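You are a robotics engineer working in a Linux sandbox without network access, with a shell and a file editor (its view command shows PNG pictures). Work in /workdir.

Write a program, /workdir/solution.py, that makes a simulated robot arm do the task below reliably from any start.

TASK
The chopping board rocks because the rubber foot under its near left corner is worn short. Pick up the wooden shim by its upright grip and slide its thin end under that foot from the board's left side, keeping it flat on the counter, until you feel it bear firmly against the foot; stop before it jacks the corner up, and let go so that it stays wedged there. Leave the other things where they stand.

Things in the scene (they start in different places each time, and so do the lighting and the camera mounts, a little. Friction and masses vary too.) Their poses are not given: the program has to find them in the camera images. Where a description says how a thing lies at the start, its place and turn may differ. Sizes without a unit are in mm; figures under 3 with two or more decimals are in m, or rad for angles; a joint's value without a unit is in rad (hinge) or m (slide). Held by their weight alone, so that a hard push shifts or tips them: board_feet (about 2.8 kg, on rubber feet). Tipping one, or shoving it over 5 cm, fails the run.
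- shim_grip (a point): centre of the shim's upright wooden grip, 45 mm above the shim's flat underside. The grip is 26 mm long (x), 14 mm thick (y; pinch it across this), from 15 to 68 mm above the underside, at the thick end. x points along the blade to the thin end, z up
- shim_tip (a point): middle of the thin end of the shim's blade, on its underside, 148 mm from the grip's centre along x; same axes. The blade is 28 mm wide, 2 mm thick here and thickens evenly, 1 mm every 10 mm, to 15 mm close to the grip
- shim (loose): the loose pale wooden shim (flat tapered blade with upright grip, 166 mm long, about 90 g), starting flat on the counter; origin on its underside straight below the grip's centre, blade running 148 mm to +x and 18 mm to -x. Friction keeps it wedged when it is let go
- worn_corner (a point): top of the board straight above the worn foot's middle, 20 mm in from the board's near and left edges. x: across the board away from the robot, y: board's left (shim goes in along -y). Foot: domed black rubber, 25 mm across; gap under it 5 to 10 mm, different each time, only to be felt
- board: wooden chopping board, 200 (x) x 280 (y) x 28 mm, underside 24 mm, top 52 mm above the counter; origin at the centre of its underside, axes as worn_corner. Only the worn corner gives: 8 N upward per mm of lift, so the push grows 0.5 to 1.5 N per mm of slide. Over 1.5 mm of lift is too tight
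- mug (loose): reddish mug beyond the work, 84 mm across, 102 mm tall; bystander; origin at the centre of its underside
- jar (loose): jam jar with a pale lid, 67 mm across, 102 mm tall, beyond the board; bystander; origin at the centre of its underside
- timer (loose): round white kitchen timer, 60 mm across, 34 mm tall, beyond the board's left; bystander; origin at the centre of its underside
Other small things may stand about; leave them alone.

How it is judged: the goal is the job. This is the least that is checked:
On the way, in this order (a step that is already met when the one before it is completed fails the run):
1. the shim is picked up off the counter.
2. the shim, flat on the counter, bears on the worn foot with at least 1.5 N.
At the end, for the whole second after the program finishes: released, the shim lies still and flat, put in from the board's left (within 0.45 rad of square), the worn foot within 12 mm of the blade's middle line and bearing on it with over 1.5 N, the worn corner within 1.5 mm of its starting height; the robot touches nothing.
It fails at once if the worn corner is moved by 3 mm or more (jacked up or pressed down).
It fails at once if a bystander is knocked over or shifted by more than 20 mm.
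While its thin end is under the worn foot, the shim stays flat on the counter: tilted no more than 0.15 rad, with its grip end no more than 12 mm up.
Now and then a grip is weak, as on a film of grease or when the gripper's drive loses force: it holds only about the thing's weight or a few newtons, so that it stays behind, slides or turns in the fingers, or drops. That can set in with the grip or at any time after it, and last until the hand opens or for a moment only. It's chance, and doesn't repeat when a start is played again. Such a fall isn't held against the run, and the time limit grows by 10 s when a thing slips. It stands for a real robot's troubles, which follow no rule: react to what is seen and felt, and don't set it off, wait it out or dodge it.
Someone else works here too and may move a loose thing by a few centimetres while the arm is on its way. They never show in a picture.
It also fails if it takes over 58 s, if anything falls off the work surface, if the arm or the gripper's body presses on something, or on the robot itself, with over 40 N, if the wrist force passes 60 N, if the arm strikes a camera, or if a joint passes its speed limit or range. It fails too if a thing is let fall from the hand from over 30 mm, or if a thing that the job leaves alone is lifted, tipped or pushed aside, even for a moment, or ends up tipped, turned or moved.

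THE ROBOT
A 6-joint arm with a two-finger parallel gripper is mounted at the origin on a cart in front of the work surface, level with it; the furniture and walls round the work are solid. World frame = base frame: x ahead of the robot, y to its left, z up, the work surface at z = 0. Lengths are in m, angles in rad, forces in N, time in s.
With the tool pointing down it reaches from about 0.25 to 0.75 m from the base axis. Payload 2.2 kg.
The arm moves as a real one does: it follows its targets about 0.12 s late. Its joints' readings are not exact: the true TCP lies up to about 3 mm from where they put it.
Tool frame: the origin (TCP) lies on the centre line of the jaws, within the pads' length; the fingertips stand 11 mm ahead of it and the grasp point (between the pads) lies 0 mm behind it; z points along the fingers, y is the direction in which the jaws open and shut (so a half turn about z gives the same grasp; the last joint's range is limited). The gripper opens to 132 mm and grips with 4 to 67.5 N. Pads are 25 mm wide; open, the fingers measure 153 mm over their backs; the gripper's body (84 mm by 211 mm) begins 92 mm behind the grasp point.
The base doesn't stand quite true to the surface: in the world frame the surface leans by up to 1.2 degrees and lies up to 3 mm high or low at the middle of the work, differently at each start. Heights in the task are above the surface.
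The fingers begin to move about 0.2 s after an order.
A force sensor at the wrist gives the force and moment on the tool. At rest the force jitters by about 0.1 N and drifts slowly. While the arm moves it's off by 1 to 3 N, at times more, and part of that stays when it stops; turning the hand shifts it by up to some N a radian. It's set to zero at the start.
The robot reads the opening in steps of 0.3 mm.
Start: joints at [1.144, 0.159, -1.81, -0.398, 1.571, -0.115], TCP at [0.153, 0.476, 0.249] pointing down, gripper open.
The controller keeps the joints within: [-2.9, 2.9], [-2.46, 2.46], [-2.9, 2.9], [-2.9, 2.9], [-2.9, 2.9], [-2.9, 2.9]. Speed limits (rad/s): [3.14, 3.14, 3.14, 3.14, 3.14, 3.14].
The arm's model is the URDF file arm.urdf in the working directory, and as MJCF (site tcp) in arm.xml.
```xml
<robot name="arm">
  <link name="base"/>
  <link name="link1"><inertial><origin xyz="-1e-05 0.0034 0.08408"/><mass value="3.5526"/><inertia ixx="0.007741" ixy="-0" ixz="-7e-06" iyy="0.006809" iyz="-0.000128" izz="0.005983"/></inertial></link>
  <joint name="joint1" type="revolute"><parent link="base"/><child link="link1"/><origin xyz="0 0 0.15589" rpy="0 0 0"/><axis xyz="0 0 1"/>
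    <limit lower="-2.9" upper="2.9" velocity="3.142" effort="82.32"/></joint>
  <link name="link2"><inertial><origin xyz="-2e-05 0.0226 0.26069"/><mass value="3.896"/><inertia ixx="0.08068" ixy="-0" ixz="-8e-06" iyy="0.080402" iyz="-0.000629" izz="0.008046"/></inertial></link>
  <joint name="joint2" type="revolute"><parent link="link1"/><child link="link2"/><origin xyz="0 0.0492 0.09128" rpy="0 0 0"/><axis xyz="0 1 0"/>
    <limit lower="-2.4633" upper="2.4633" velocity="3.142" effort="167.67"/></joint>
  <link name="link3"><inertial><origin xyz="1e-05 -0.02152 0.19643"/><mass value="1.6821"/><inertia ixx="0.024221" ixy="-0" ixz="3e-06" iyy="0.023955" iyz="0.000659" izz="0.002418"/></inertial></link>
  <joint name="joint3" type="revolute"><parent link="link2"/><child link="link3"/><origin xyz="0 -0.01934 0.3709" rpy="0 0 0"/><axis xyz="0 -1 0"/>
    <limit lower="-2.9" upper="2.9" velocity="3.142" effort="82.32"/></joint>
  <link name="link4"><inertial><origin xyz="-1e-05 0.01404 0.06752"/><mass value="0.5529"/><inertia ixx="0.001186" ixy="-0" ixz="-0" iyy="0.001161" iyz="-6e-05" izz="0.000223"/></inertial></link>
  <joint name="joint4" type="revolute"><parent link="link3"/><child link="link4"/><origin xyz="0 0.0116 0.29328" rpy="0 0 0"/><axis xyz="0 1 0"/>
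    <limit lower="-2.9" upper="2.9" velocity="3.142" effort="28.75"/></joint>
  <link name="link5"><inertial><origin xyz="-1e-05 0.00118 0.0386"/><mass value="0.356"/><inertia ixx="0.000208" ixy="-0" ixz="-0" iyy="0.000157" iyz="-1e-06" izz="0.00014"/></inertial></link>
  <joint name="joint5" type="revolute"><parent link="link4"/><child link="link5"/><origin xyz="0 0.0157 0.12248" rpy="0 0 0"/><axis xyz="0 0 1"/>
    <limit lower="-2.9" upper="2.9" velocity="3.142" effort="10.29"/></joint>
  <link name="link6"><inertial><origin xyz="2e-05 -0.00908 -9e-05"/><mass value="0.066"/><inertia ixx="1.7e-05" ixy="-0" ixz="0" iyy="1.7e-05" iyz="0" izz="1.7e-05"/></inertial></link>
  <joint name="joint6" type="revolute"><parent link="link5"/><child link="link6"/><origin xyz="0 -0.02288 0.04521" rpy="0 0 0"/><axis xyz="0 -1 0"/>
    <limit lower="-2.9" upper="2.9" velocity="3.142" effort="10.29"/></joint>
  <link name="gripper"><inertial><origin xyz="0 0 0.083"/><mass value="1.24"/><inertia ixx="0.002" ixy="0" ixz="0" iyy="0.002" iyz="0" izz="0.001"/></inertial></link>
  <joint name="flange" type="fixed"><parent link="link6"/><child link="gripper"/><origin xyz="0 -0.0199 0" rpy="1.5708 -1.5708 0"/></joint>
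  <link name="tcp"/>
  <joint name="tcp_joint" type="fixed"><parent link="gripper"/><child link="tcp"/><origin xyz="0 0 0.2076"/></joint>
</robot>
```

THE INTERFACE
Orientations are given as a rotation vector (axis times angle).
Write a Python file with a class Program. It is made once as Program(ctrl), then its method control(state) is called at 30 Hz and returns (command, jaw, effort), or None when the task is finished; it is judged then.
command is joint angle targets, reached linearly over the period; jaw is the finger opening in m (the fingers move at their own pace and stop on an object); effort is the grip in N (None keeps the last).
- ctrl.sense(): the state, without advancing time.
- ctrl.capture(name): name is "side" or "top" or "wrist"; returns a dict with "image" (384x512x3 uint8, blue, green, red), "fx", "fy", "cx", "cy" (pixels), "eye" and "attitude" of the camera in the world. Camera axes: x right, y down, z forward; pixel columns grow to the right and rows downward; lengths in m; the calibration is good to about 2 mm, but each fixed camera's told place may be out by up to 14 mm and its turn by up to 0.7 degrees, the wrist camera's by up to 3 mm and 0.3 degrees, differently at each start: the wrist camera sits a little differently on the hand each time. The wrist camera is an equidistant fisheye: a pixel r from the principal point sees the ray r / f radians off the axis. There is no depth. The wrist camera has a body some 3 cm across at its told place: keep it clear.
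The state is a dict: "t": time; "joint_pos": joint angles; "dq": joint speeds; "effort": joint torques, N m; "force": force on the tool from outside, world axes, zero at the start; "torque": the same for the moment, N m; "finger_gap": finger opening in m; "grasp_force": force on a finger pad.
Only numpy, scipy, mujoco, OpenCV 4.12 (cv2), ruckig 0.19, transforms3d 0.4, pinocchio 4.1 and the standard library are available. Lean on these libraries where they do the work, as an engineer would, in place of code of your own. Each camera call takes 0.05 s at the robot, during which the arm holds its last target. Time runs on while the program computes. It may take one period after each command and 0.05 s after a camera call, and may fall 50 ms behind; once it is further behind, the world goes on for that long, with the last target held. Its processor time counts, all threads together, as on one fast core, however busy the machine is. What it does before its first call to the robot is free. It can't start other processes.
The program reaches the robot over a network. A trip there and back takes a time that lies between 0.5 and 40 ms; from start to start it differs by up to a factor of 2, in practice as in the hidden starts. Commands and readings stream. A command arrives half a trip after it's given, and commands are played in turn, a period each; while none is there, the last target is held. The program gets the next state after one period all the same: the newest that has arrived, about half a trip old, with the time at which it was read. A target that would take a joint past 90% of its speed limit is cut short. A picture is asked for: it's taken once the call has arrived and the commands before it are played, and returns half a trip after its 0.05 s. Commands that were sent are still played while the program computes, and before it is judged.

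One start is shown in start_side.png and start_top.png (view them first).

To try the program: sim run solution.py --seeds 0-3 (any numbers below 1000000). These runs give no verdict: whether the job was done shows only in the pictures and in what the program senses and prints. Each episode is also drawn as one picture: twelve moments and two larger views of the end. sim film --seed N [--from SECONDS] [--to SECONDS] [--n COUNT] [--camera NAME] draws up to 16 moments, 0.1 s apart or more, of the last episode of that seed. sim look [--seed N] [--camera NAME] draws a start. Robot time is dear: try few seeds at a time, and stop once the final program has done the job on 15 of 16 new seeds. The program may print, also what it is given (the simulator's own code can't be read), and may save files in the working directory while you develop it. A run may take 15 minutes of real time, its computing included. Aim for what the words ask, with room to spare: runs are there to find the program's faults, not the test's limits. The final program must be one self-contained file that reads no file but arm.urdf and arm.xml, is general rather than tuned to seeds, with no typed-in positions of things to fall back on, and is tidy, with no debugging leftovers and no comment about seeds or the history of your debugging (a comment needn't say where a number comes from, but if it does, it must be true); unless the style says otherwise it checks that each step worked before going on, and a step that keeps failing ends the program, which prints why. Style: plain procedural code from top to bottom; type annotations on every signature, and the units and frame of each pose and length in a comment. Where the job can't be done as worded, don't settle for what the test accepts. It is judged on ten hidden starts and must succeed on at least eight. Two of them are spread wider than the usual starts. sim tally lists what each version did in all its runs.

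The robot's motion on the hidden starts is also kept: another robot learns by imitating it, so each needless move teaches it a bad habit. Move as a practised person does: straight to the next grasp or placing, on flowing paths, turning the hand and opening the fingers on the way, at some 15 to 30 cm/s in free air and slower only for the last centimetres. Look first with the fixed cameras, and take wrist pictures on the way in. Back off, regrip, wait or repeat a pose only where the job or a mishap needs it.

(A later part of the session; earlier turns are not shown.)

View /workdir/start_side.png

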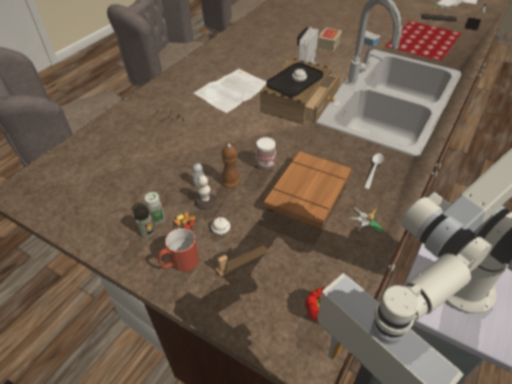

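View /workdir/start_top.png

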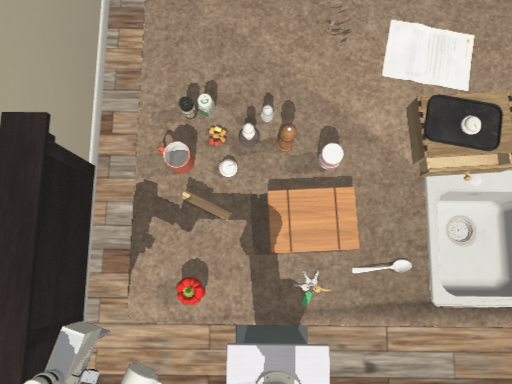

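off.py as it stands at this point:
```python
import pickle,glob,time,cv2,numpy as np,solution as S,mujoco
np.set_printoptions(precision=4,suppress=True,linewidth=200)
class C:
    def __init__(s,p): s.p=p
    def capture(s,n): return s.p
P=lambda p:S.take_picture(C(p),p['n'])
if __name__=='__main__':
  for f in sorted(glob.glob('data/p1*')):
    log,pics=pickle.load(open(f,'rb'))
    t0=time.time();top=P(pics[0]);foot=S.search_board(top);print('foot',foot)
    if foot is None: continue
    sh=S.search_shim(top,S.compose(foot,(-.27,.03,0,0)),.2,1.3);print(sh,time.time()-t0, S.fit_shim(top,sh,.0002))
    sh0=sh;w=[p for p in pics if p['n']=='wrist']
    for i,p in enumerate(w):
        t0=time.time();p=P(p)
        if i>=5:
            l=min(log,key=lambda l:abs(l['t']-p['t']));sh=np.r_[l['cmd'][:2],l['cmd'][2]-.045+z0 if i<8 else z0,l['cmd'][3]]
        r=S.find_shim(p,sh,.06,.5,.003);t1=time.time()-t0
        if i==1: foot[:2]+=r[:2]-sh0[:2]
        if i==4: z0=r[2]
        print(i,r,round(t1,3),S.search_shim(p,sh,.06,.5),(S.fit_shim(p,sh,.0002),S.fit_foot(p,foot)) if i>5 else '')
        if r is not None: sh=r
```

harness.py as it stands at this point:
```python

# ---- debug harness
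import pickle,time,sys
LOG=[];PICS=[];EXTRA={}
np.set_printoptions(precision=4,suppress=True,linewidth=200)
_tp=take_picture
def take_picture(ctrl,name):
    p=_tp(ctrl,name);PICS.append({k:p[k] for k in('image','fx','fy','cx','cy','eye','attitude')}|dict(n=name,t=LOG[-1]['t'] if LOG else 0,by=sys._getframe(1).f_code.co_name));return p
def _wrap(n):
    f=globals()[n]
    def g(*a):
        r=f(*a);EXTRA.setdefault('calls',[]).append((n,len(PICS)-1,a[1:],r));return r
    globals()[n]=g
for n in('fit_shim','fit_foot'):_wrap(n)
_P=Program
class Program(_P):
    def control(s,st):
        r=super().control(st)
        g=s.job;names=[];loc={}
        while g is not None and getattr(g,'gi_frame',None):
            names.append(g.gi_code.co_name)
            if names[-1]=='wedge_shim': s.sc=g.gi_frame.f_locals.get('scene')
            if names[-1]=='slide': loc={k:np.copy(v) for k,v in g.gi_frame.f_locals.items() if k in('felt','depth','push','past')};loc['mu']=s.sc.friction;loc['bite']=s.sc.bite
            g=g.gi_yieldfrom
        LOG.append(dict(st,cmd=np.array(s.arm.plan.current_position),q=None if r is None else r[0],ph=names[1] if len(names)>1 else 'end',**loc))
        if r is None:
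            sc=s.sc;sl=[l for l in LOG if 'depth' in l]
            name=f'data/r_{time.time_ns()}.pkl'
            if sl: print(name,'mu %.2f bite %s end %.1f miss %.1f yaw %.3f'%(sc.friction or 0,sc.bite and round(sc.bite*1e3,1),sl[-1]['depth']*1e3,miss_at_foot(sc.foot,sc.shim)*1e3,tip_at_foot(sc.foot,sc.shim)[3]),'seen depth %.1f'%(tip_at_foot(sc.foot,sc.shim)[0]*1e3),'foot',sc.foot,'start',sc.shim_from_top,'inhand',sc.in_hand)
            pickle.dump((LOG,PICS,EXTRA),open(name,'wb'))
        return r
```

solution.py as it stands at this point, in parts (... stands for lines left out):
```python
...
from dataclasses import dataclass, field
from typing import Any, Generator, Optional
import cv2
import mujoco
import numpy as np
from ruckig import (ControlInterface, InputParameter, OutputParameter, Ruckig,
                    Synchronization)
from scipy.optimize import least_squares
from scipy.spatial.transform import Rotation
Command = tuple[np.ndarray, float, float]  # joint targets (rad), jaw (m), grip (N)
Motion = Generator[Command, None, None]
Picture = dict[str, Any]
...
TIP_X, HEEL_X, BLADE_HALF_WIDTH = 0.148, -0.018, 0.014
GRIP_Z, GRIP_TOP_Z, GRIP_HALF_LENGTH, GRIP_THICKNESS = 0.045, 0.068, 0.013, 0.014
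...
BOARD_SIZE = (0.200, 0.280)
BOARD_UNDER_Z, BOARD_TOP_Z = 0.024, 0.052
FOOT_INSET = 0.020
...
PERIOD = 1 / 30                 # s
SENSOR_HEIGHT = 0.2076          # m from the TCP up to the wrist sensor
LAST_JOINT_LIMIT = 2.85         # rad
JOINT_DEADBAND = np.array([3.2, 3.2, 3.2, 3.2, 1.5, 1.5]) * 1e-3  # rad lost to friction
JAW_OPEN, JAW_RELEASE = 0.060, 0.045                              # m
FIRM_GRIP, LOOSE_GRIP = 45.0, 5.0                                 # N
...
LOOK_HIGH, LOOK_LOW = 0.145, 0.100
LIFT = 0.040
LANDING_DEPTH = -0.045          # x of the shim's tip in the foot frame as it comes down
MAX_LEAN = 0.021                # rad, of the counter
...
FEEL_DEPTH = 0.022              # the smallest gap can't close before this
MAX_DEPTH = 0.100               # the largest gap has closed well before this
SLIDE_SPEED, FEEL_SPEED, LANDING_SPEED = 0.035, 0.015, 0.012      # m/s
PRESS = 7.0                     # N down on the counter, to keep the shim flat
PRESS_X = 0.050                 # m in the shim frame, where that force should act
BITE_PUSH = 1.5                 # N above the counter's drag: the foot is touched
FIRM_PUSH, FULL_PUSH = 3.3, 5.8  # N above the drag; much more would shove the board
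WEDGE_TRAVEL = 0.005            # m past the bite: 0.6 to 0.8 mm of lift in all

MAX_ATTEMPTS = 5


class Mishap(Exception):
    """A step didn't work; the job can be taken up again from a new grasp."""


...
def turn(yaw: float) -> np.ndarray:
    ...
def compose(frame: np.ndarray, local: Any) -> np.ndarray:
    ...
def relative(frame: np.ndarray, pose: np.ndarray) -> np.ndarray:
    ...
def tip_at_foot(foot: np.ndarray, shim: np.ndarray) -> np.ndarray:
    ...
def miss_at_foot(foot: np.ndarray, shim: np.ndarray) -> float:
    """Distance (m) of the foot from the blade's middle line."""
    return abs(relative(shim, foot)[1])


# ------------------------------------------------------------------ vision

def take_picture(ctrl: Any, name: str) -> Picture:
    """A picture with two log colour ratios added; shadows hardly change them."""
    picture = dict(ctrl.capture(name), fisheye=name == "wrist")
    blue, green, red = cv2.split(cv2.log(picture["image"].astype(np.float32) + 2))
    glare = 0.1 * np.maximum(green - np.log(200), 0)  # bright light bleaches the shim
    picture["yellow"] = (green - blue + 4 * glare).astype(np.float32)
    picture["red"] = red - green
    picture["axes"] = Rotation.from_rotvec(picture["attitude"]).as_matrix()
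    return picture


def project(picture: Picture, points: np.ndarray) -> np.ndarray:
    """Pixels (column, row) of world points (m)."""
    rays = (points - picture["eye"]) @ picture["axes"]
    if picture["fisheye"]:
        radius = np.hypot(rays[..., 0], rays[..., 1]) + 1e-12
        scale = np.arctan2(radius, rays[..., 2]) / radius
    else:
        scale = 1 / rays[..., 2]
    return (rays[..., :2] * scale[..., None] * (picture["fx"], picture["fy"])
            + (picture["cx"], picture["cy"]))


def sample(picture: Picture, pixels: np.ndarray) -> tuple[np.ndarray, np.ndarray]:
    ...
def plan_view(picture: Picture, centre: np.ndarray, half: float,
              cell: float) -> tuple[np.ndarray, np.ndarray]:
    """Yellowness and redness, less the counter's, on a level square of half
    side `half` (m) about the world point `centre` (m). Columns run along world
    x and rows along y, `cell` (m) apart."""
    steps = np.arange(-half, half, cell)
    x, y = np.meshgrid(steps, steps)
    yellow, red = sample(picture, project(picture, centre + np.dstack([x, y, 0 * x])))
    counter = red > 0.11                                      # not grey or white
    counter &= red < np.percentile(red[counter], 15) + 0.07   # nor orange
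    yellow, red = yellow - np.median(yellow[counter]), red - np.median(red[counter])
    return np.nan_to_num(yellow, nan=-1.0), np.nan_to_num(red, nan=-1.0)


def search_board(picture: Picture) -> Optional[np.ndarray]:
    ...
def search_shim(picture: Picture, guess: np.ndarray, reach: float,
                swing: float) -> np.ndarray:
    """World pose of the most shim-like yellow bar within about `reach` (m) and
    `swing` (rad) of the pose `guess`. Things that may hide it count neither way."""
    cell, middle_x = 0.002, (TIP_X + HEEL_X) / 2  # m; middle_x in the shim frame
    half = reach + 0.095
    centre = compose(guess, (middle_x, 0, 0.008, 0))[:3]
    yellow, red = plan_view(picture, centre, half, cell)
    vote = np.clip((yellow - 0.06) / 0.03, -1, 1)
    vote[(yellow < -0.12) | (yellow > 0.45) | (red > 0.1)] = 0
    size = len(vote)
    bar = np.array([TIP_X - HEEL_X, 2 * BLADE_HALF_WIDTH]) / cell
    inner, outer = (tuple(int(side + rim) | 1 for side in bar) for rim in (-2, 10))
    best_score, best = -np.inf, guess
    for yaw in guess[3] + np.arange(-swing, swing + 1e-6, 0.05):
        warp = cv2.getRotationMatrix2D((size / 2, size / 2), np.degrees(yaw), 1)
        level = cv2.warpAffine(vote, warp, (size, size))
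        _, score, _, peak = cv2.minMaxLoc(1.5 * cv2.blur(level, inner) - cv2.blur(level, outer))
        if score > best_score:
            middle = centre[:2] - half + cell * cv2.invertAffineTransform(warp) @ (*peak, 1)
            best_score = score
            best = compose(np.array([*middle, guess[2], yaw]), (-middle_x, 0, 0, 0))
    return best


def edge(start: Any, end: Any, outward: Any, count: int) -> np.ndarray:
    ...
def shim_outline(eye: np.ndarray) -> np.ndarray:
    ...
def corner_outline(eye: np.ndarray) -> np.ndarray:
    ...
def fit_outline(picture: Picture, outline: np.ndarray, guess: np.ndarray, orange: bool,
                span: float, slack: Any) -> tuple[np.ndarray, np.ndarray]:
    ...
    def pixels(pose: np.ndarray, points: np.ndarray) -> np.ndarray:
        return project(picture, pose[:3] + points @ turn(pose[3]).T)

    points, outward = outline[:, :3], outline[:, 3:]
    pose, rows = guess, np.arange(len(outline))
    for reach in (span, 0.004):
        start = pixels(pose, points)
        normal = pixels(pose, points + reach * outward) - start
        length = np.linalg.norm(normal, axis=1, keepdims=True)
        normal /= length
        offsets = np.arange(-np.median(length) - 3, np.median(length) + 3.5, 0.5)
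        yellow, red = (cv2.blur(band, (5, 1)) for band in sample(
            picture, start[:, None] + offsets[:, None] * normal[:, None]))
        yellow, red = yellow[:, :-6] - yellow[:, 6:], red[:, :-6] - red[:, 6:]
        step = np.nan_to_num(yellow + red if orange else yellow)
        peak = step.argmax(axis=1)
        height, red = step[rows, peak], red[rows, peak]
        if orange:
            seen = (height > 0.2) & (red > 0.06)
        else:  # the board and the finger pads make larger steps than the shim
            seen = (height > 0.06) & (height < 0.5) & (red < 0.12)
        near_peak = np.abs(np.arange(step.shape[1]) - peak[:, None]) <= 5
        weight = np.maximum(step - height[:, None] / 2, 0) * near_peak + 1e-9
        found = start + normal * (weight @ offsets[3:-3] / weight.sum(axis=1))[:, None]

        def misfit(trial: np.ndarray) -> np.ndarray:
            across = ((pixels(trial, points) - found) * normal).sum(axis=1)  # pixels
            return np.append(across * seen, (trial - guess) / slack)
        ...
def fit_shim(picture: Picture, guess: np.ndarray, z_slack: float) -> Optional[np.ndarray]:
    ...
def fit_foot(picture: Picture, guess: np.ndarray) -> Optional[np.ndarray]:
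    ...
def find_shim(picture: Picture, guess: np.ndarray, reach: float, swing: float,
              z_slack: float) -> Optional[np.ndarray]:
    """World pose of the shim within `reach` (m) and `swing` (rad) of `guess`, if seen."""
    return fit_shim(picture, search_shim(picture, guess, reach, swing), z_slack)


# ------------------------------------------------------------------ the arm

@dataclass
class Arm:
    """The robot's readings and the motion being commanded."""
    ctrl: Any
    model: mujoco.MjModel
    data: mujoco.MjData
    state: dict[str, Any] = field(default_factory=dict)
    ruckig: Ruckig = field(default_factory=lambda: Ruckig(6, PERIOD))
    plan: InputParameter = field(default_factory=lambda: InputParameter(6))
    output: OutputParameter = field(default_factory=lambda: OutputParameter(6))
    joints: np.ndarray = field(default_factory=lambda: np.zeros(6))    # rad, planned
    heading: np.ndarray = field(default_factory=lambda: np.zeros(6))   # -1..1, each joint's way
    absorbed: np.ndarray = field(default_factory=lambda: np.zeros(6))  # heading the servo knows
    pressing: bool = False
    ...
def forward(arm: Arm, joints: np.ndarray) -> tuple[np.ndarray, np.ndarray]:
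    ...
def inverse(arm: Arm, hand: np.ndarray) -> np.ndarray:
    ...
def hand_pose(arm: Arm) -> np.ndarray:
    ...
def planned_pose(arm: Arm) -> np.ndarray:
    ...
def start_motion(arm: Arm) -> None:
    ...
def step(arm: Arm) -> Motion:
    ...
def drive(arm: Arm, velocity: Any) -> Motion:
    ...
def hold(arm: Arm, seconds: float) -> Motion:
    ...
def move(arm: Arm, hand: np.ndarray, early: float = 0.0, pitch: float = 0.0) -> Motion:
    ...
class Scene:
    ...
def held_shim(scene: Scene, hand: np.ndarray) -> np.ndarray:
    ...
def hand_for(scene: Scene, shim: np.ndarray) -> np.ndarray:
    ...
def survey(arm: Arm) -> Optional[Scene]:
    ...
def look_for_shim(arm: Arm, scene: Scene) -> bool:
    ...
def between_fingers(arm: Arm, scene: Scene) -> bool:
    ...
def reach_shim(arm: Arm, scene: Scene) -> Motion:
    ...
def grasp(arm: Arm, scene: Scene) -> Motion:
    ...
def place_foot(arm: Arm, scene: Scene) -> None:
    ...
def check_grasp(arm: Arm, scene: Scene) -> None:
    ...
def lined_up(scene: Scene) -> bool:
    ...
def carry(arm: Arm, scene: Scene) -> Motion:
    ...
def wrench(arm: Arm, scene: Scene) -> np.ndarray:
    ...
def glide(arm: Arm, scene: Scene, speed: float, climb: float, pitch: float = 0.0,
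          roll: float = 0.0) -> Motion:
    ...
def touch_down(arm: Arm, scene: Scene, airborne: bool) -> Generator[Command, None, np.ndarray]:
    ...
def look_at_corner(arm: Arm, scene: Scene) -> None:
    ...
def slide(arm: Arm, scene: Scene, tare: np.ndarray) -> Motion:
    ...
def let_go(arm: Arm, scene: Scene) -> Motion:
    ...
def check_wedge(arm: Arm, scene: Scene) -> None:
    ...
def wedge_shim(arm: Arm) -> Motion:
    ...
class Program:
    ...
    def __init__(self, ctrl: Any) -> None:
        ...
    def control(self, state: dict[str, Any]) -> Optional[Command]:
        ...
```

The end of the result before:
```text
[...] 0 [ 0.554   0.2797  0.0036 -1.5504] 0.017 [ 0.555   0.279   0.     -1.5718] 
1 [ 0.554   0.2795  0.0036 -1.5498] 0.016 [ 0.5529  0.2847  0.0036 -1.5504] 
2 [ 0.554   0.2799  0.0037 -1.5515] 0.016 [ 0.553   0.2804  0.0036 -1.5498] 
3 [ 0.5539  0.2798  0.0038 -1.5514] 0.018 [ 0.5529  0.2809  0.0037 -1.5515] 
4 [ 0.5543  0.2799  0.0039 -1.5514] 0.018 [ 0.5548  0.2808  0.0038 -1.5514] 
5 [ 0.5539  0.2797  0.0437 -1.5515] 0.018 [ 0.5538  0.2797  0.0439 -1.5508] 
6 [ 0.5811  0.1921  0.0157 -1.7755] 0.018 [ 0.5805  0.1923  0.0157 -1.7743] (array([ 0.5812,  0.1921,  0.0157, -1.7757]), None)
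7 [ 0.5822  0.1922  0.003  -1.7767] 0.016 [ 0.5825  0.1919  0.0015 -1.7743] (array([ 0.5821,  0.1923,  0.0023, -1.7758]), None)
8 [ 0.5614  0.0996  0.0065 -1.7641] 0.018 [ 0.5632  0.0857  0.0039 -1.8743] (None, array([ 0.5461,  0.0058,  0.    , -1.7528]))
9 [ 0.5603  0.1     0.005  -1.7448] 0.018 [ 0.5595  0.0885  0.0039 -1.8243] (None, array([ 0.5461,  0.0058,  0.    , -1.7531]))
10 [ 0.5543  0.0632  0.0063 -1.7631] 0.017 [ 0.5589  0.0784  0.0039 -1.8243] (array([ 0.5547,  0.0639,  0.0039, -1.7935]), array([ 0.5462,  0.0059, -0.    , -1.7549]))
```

```bash
cd /workdir; python3 - <<'E'
s=open('solution.py').read()
s=s.replace("""    cell, middle_x = 0.002, (TIP_X + HEEL_X) / 2  # m; middle_x in the shim frame
    half = reach + 0.095
    centre = compose(guess, (middle_x, 0, 0.008, 0))[:3]
""","""    cell, level_z = 0.002, 0.008  # m: the plan view's grain and its height
    # Seen from the blade's side, the grip lengthens the bar behind the heel.
    eye = relative(guess, np.append(picture["eye"], 0))
    stretch = (eye[2] - level_z) / (eye[2] - GRIP_TOP_Z)
    back_x = min(HEEL_X, eye[0] - (eye[0] + GRIP_HALF_LENGTH) * stretch)  # m, shim frame
    middle_x, half = (TIP_X + back_x) / 2, reach + 0.1
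    centre = compose(guess, (middle_x, 0, level_z, 0))[:3]
""").replace("bar = np.array([TIP_X - HEEL_X,","bar = np.array([TIP_X - back_x,")
open('solution.py','w').write(s)
s=open('off.py').read()
s=s.replace("        if r is not None: sh=r","""        if i>=7 and r is not None: ims.append(draw(p,r,S.fit_foot(p,foot)))
        if r is not None: sh=r
  cv2.imwrite('a.png',np.vstack([np.hstack(ims[:4]),np.hstack(ims[-4:])]))""").replace("if __name__","""ims=[]
def draw(p,r,f=None):
    im=cv2.resize(p['image'],None,fx=3,fy=3,interpolation=cv2.INTER_CUBIC)
    for pose,fn in((r,S.shim_outline),(f,S.corner_outline)):
        if pose is None: continue
        o=fn(S.relative(pose,np.append(p['eye'],0)))
        for u in S.project(p,pose[:3]+o[:,:3]@S.turn(pose[3]).T): cv2.circle(im,tuple(int(a) for a in u*3+1.5),1,(255,255,0),-1)
    return im[50:850,520:1000]
if __name__""")
open('off.py','w').write(s)
E
python3 off.py | grep -E '^(8|9|10|3)'
```

View /workdir/a.png

```text
3 [ 0.5641  0.3338  0.0006 -1.5483] 0.014 [ 0.564   0.3338  0.0011 -1.5479] 
8 [ 0.4222  0.0453 -0.0021 -1.3861] 0.02 [ 0.4248  0.0452  0.0007 -1.4909] (array([ 0.4225,  0.0453, -0.0005, -1.3936]), array([ 0.4349, -0.0389,  0.    , -1.388 ]))
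9 [ 0.4221  0.0455 -0.0023 -1.3909] 0.018 [ 0.4228  0.045   0.0007 -1.4909] (array([ 0.4224,  0.0444,  0.0006, -1.3924]), array([ 0.4344, -0.0402,  0.    , -1.3487]))
10 [ 0.421   0.0489 -0.0138 -1.3889] 0.017 [ 0.4232  0.0451  0.0007 -1.4909] (array([ 0.4204,  0.0532,  0.0007, -1.3882]), array([ 0.4345, -0.0395,  0.    , -1.3694]))
3 [ 0.5539  0.2798  0.0038 -1.5515] 0.018 [ 0.5539  0.2799  0.0037 -1.5514] 
8 None 0.019 [ 0.5536  0.0642  0.0039 -1.8243] (None, array([ 0.5461,  0.0058,  0.    , -1.7527]))
9 None 0.018 [ 0.5536  0.0642  0.0039 -1.8243] (None, array([ 0.5461,  0.0058,  0.    , -1.7532]))
10 [ 0.5544  0.0631  0.0062 -1.7739] 0.016 [ 0.5538  0.0642  0.0039 -1.8243] (array([ 0.5547,  0.0639,  0.0039, -1.7935]), array([ 0.5462,  0.0059, -0.    , -1.755 ]))
```

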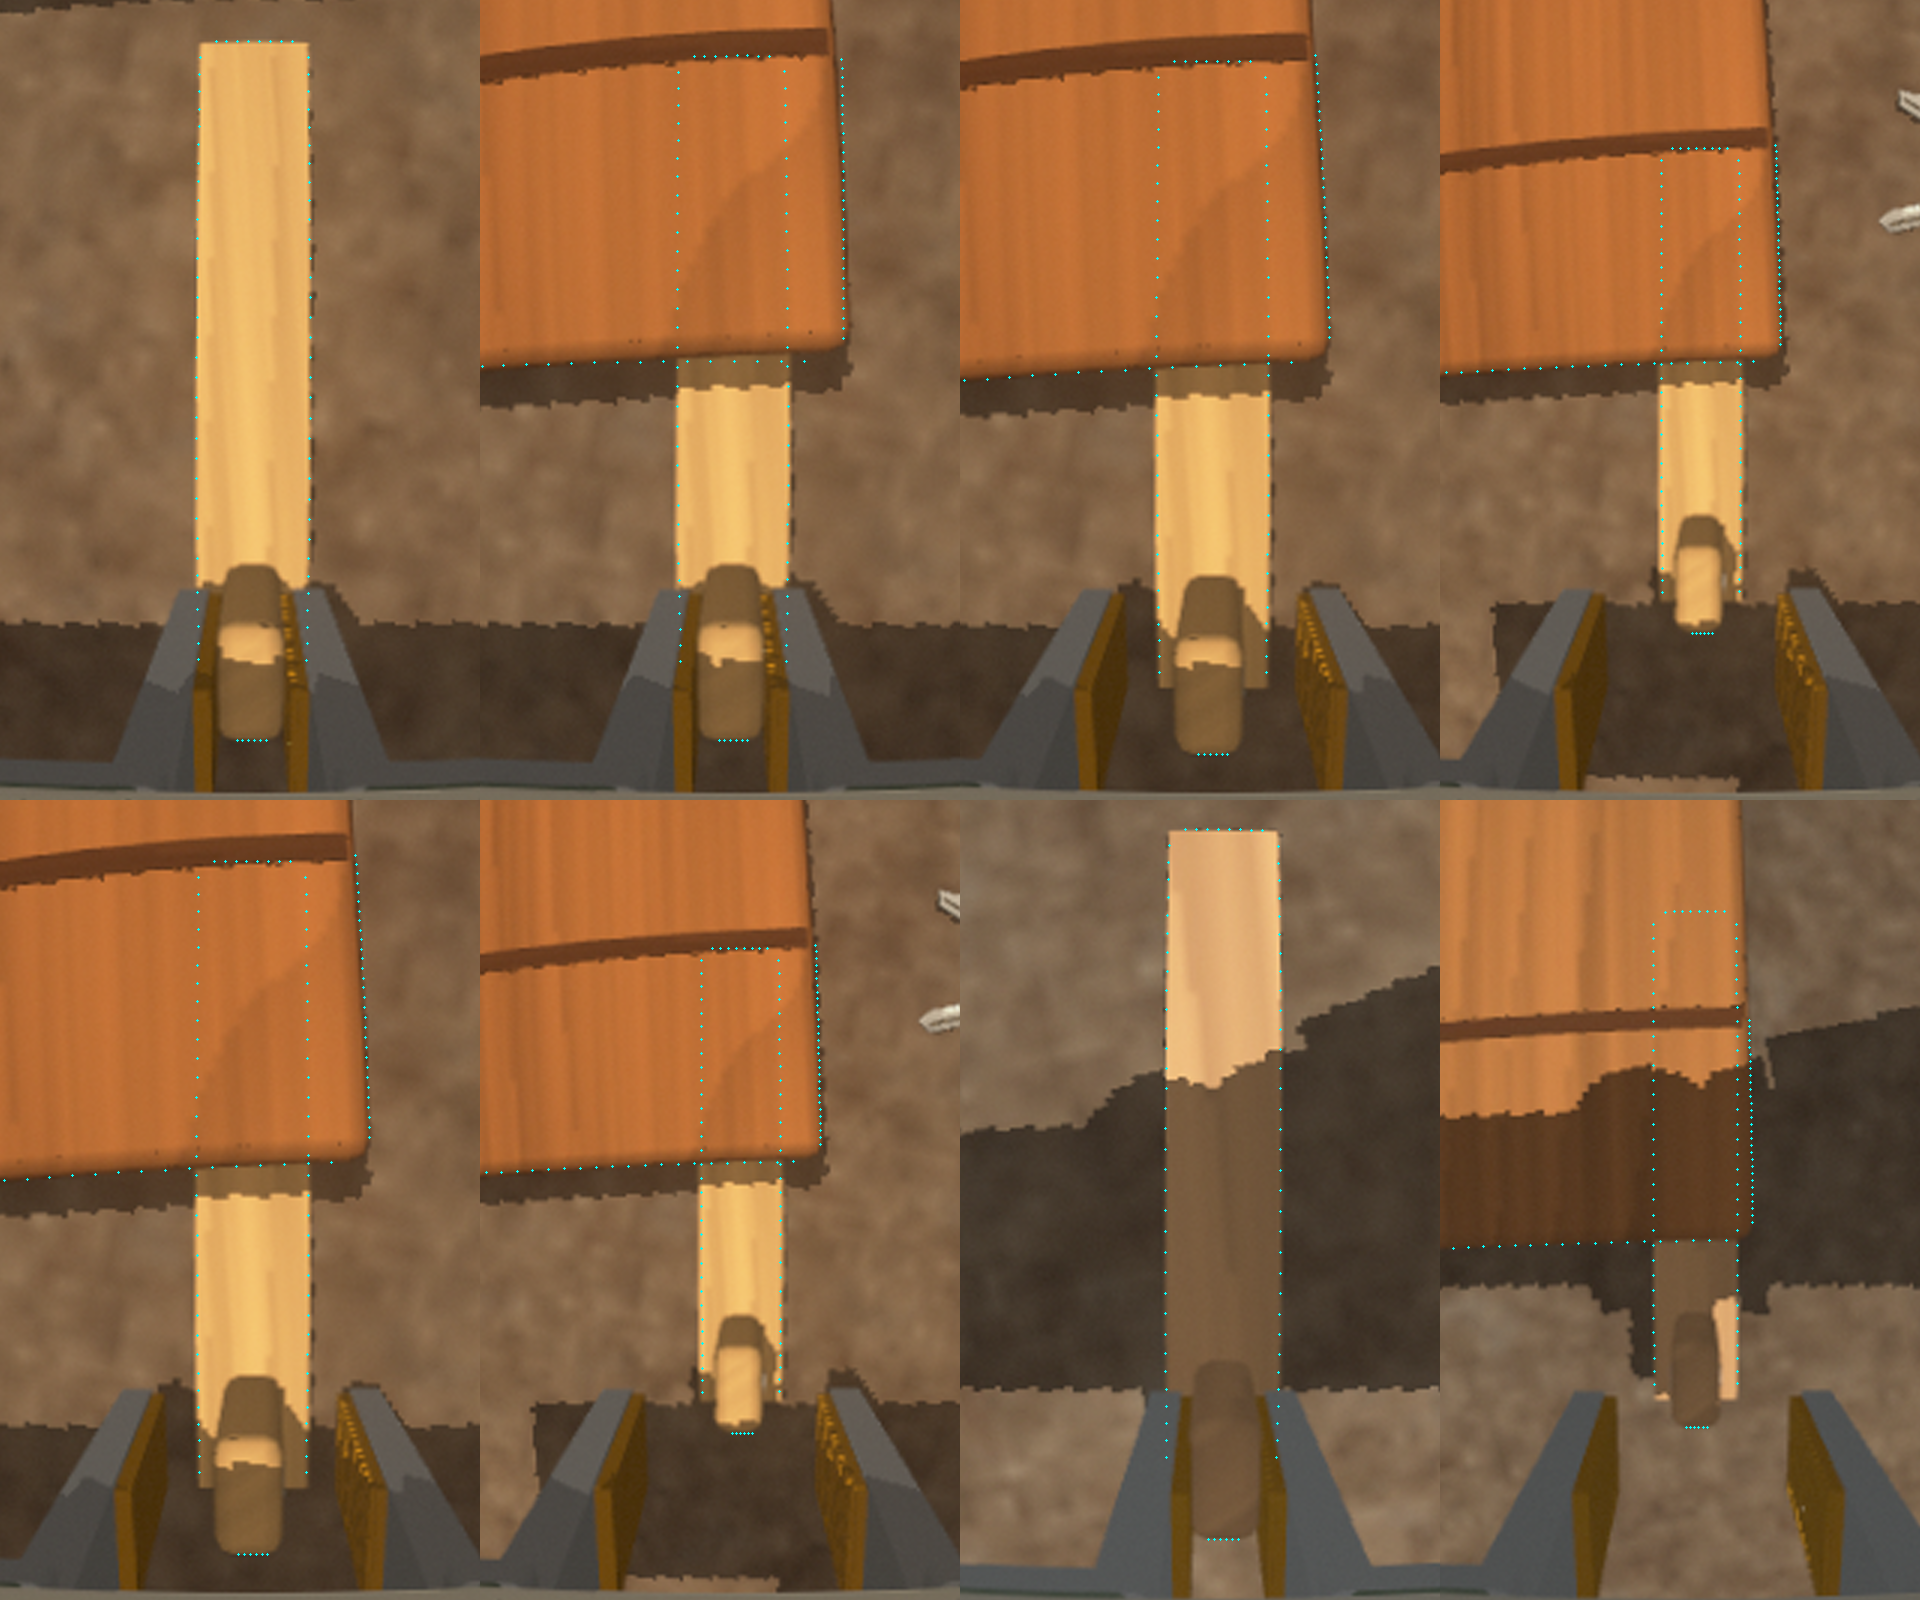

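```bash
cd /workdir; python3 - <<'E'
s=open('solution.py').read()
a=s.index("def take_picture");b=s.index("def project")
s=s[:a]+'''def take_picture(ctrl: Any, name: str, counter: dict[str, np.ndarray]) -> Picture:
    """A picture with its yellowness and redness added: log colour ratios, which
    shadows hardly change, less the counter's. `counter` keeps that for each
    camera; it is read from the middle of the camera's first picture."""
    picture = dict(ctrl.capture(name), fisheye=name == "wrist")
    blue, green, red = cv2.split(cv2.log(picture["image"].astype(np.float32) + 2))
    glare = np.maximum(green - np.float32(np.log(200)), 0)  # bright light bleaches the shim
    ratios = np.stack([green - blue + 0.4 * glare, red - green])
    if name not in counter:
        counter[name] = np.median(ratios[:, 40:240:4, 130:380:4], axis=(1, 2), keepdims=True)
    picture["yellow"], picture["red"] = ratios - counter[name]
    picture["axes"] = Rotation.from_rotvec(picture["attitude"]).as_matrix()
    return picture


'''+s[b:]
s=s.replace('''    """Yellowness and redness, less the counter's, on a level square of half
    side `half` (m) about the world point `centre` (m). Columns run along world
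    x and rows along y, `cell` (m) apart."""''','''    """Yellowness and redness on a level square of half side `half` (m) about
    the world point `centre` (m). Columns run along world x and rows along y,
    `cell` (m) apart."""''')
a=s.index("    counter = red > 0.11");b=s.index("    return np.nan_to_num(yellow, nan")
s=s[:a]+s[b:]
a=s.index("        yellow, red = yellow[:, :-6]");b=s.index("        near_peak =")
s=s[:a]+'''        if orange:
            colour, least = yellow + red, 0.2
            inside = red > ORANGE
        else:
            colour, least = yellow, 0.06
            inside = (red < ORANGE) & (yellow > 0.04) & (yellow < PAD_YELLOW)
        step = np.nan_to_num(colour[:, :-6] - colour[:, 6:]) * inside[:, :-6]
        peak = step.argmax(axis=1)
        height = step[rows, peak]
        seen = height > least
'''+s[b:]
s=s.replace("(yellow > 0.45) | (red > 0.1)]","(yellow > PAD_YELLOW) | (red > ORANGE)]")
s=s.replace("MAX_ATTEMPTS = 5","""# Colours, as log ratios less the counter's.
ORANGE = 0.09                   # the board is redder than this and the shim isn't
PAD_YELLOW = 0.45               # the finger pads are yellower than this and the shim isn't

MAX_ATTEMPTS = 5""")
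import re
s=re.sub(r'take_picture\(arm.ctrl, ("\w+")\)',r'take_picture(arm.ctrl, \1, arm.counter_colour)',s)
s=s.replace("    pressing: bool = False","    counter_colour: dict[str, np.ndarray] = field(default_factory=dict)  # by camera\n    pressing: bool = False")
open('solution.py','w').write(s)
s=open('off.py').read()
s=s.replace("P=lambda p:S.take_picture(C(p),p['n'])","REF={}\nP=lambda p:S.take_picture(C(p),p['n'],REF)").replace("    t0=time.time();top","    REF.clear();t0=time.time();top")
open('off.py','w').write(s)
s=open('harness.py').read()
s=s.replace("(ctrl,name)","(ctrl,name,c)")
open('harness.py','w').write(s)
E
python3 off.py | grep -E '^(8|9|10|3)'; cat solution.py harness.py > dbg.py; sim run dbg.py --seeds 0-3; python3 pr.py 4 v
```

View /workdir/g.png

```text
3 [ 0.5641  0.3338  0.0006 -1.5483] 0.012 [ 0.564   0.3338  0.0011 -1.5479] 
8 [ 0.4232  0.0419  0.0052 -1.3986] 0.019 [ 0.4248  0.0452  0.0007 -1.4909] (array([ 0.4229,  0.044 ,  0.0007, -1.3978]), array([ 0.4349, -0.0389,  0.    , -1.388 ]))
9 [ 0.423   0.041   0.0068 -1.3908] 0.024 [ 0.4228  0.045   0.0007 -1.4909] (array([ 0.4224,  0.044 ,  0.0007, -1.3915]), array([ 0.4344, -0.0402,  0.    , -1.3487]))
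10 [ 0.4226  0.0412  0.0092 -1.3883] 0.023 [ 0.4232  0.0451  0.0007 -1.4909] (array([ 0.4221,  0.044 ,  0.0007, -1.3885]), array([ 0.4345, -0.0395,  0.    , -1.3694]))
3 [ 0.5539  0.2798  0.0038 -1.5518] 0.013 [ 0.5539  0.2799  0.0037 -1.5514] 
8 [ 0.5545  0.0629  0.0054 -1.8337] 0.014 [ 0.5536  0.0642  0.0037 -1.8243] (array([ 0.5546,  0.0636,  0.0037, -1.8379]), array([ 0.5461,  0.0058,  0.    , -1.7528]))
9 [ 0.5538  0.0606  0.0101 -1.8285] 0.014 [ 0.5536  0.0642  0.0037 -1.8243] (array([ 0.5545,  0.0636,  0.0037, -1.8372]), array([ 0.5461,  0.0058,  0.    , -1.7532]))
10 [ 0.5541  0.062   0.0098 -1.8235] 0.014 [ 0.5538  0.0642  0.0037 -1.8243] (array([ 0.5546,  0.064 ,  0.0037, -1.8273]), array([ 0.5462,  0.0059, -0.    , -1.755 ]))
seed 0: ran (15.4 s)
  peaks (forces smoothed over 0.04 s; joint_speed as a share of its limit): {'wrist_N': 13.27, 'joint_speed': 0.46}
  printed:
    Done: the shim is wedged, with 5.0 N of push at the foot.
    data/r_1799217925617570440.pkl mu 0.22 bite 76.1 end 81.1 miss 5.4 yaw -0.117 seen depth 81.0 foot [ 0.5478  0.0083  0.0031 -1.7712] start [ 0.5656  0.2808  0.     -1.5712] inhand [-0.0007 -0.0006 -0.0453  0.0049]
seed 1: ran (13.67 s)
  peaks (forces smoothed over 0.04 s; joint_speed as a share of its limit): {'wrist_N': 16.09, 'joint_speed': 0.49}
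  printed:
    Done: the shim is wedged, with 3.8 N of push at the foot.
    data/r_1799217924866969153.pkl mu 0.17 bite 51.0 end 55.9 miss 2.7 yaw 0.006 seen depth 57.0 foot [ 0.4329 -0.0217  0.0036 -1.3961] start [ 0.5535  0.3505  0.     -1.5461] inhand [ 0.0003  0.0022 -0.0458  0.0028]
seed 2: ran (14.41 s)
  peaks (forces smoothed over 0.04 s; joint_speed as a share of its limit): {'wrist_N': 8.45, 'joint_speed': 0.53}; upsets: ['shim was moved 19 mm at 1.6 s']
  printed:
    Done: the shim is wedged, with 4.1 N of push at the foot.
    data/r_1799217929103332973.pkl mu 0.26 bite 63.7 end 68.7 miss 7.1 yaw -0.117 seen depth 68.8 foot [ 0.5584  0.1383  0.0004 -1.739 ] start [ 0.5707  0.3827  0.     -1.839 ] inhand [-0.0002 -0.0003 -0.0449  0.0011]
seed 3: ran (13.61 s)
  peaks (forces smoothed over 0.04 s; joint_speed as a share of its limit): {'wrist_N': 12.88, 'joint_speed': 0.49}; upsets: ['shim was moved 25 mm at 1.0 s']
  printed:
    Done: the shim is wedged, with 4.4 N of push at the foot.
    data/r_1799217924614040502.pkl mu 0.21 bite 40.4 end 45.4 miss 7.7 yaw -0.113 seen depth 46.5 foot [ 0.5299  0.0041 -0.003  -1.5438] start [ 0.5345  0.4115  0.     -1.3938] inhand [ 0.0006  0.0003 -0.0467  0.0018]
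seed 0 drawn, picture: /workdir/pics/film_8_0.png
seed 1 drawn, picture: /workdir/pics/film_8_1.png
seed 2 drawn, picture: /workdir/pics/film_8_2.png
seed 3 drawn, picture: /workdir/pics/film_8_3.png
4 run
fit_shim look_for_shim 1.7 [ 0.5185  0.4407  0.     -1.3438] [  0.3   1.9  -2.6 -16.6]
fit_shim look_for_shim 2.31 [ 0.5188  0.4426 -0.0026 -1.3604] [ 0.   0.5  3.  -0.2]
fit_shim grasp 3.66 [ 5.1870e-01  4.4300e-01  4.0000e-04 -1.3607e+00] [ 0.4 -0.5 -2.   1.8]
fit_shim place_foot 3.66 [ 0.5201  0.4284 -0.0016 -1.3589] [-0.1  6.4  0.  -7.6]
fit_shim check_grasp 4.95 [ 0.5191  0.4425 -0.0016 -1.3589] [ 0.1 -0.1 -0.5 -0.6]
fit_shim check_grasp 6.03 [ 0.5191  0.4425 -0.0016 -1.3589] [ 0.  -0.  -0.5 -0.3]
fit_foot look_at_corner 7.87 [ 0.5299  0.0041 -0.003  -1.5438] [ 0.3 -0.9  0.   0.5]
fit_shim check_wedge 12.18 [ 0.5284  0.1057 -0.0035 -1.5411] [   2.5   -1.     0.  -115.7]
fit_foot check_wedge 12.18 [ 0.5299  0.0041 -0.003  -1.5438] [0.  0.  0.  2.9]
fit_shim look_for_shim 1.77 [ 0.5639  0.3327  0.     -1.5461] [-0.3  2.1  1.6 -0.6]
fit_shim look_for_shim 2.38 [ 0.5636  0.3349  0.0016 -1.5467] [ 0.4 -0.7 -0.1 -0.9]
fit_shim grasp 3.7 [ 5.6390e-01  3.3420e-01  1.5000e-03 -1.5474e+00] [ 2.2 -0.2 -0.9  2.8]
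fit_shim place_foot 3.7 [ 5.5590e-01  3.4370e-01  6.0000e-04 -1.5446e+00] [-0.3  8.4  0.  -7.2]
fit_shim check_grasp 4.86 [ 5.6620e-01  3.3400e-01  6.0000e-04 -1.5446e+00] [-0.   0.1  0.   1.4]
fit_shim check_grasp 5.74 [ 5.6620e-01  3.3400e-01  6.0000e-04 -1.5446e+00] [-0.   0.1 -0.   1.1]
fit_foot look_at_corner 7.39 [ 0.4329 -0.0217  0.0036 -1.3961] [ 0.7 -0.8  0.   2.5]
fit_shim check_wedge 12.24 [ 0.4199  0.0685  0.0033 -1.3951] [-0.7 -0.2  0.   5. ]
fit_foot check_wedge 12.24 [ 0.4329 -0.0217  0.0036 -1.3961] [0.  0.  0.  5.4]
fit_shim look_for_shim 1.83 [ 0.5556  0.2788  0.     -1.5712] [-1.6  1.2  4.  19.1]
fit_shim look_for_shim 2.41 [ 0.5539  0.28    0.004  -1.552 ] [ 0.1 -0.5  0.2  0.3]
fit_shim grasp 3.79 [ 0.5542  0.2793  0.0042 -1.5523] [-0.6  0.7 -0.4  4.9]
fit_shim place_foot 3.79 [ 0.564   0.2642  0.0038 -1.5474] [  1.8  16.8  -0.  -24.2]
fit_shim check_grasp 4.79 [ 0.5536  0.28    0.0038 -1.5474] [ 0.   0.1 -0.5 -0.1]
fit_shim check_grasp 5.5 [ 0.5536  0.28    0.0038 -1.5474] [ 0.   0.1 -0.1 -0.1]
fit_foot look_at_corner 7.22 [ 0.5478  0.0083  0.0031 -1.7712] [ 0.5 -0.6  0.   4.5]
fit_shim check_wedge 13.97 [ 5.6250e-01  7.3100e-02  1.4000e-03 -1.7683e+00] [   0.8   -0.5    0.  -120.2]
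fit_foot check_wedge 13.97 [ 0.5478  0.0083  0.0031 -1.7712] [ 0.   0.  -0.   6.2]
fit_shim look_for_shim 1.83 [ 0.5758  0.371   0.     -1.839 ] [-1.4  0.2  1.3  5.8]
fit_shim look_for_shim 2.38 [ 5.7440e-01  3.7120e-01  1.3000e-03 -1.8332e+00] [-0.3  0.4 -0.3  7.6]
fit_shim grasp 3.72 [ 5.7400e-01  3.7160e-01  1.0000e-03 -1.8255e+00] [-0.3  0.3 -0.1  1.1]
fit_shim place_foot 3.72 [ 5.8580e-01  3.7080e-01  8.0000e-04 -1.8245e+00] [ 1.   3.5 -0.  -2.4]
fit_shim check_grasp 4.57 [ 5.7370e-01  3.7190e-01  8.0000e-04 -1.8245e+00] [ 0.   0.2 -0.4  0.4]
fit_shim check_grasp 5.28 [ 5.7370e-01  3.7190e-01  8.0000e-04 -1.8245e+00] [ 0.1  0.2 -0.4  0.4]
fit_foot look_at_corner 6.92 [ 5.584e-01  1.383e-01  4.000e-04 -1.739e+00] [ 0.3 -0.8  0.   1. ]
fit_shim check_wedge 12.99 [ 5.7290e-01  2.1550e-01 -1.4000e-03 -1.7361e+00] [   0.7   -0.5    0.  -120.3]
fit_foot check_wedge 12.99 [ 5.584e-01  1.383e-01  4.000e-04 -1.739e+00] [0.  0.  0.  1.5]
```

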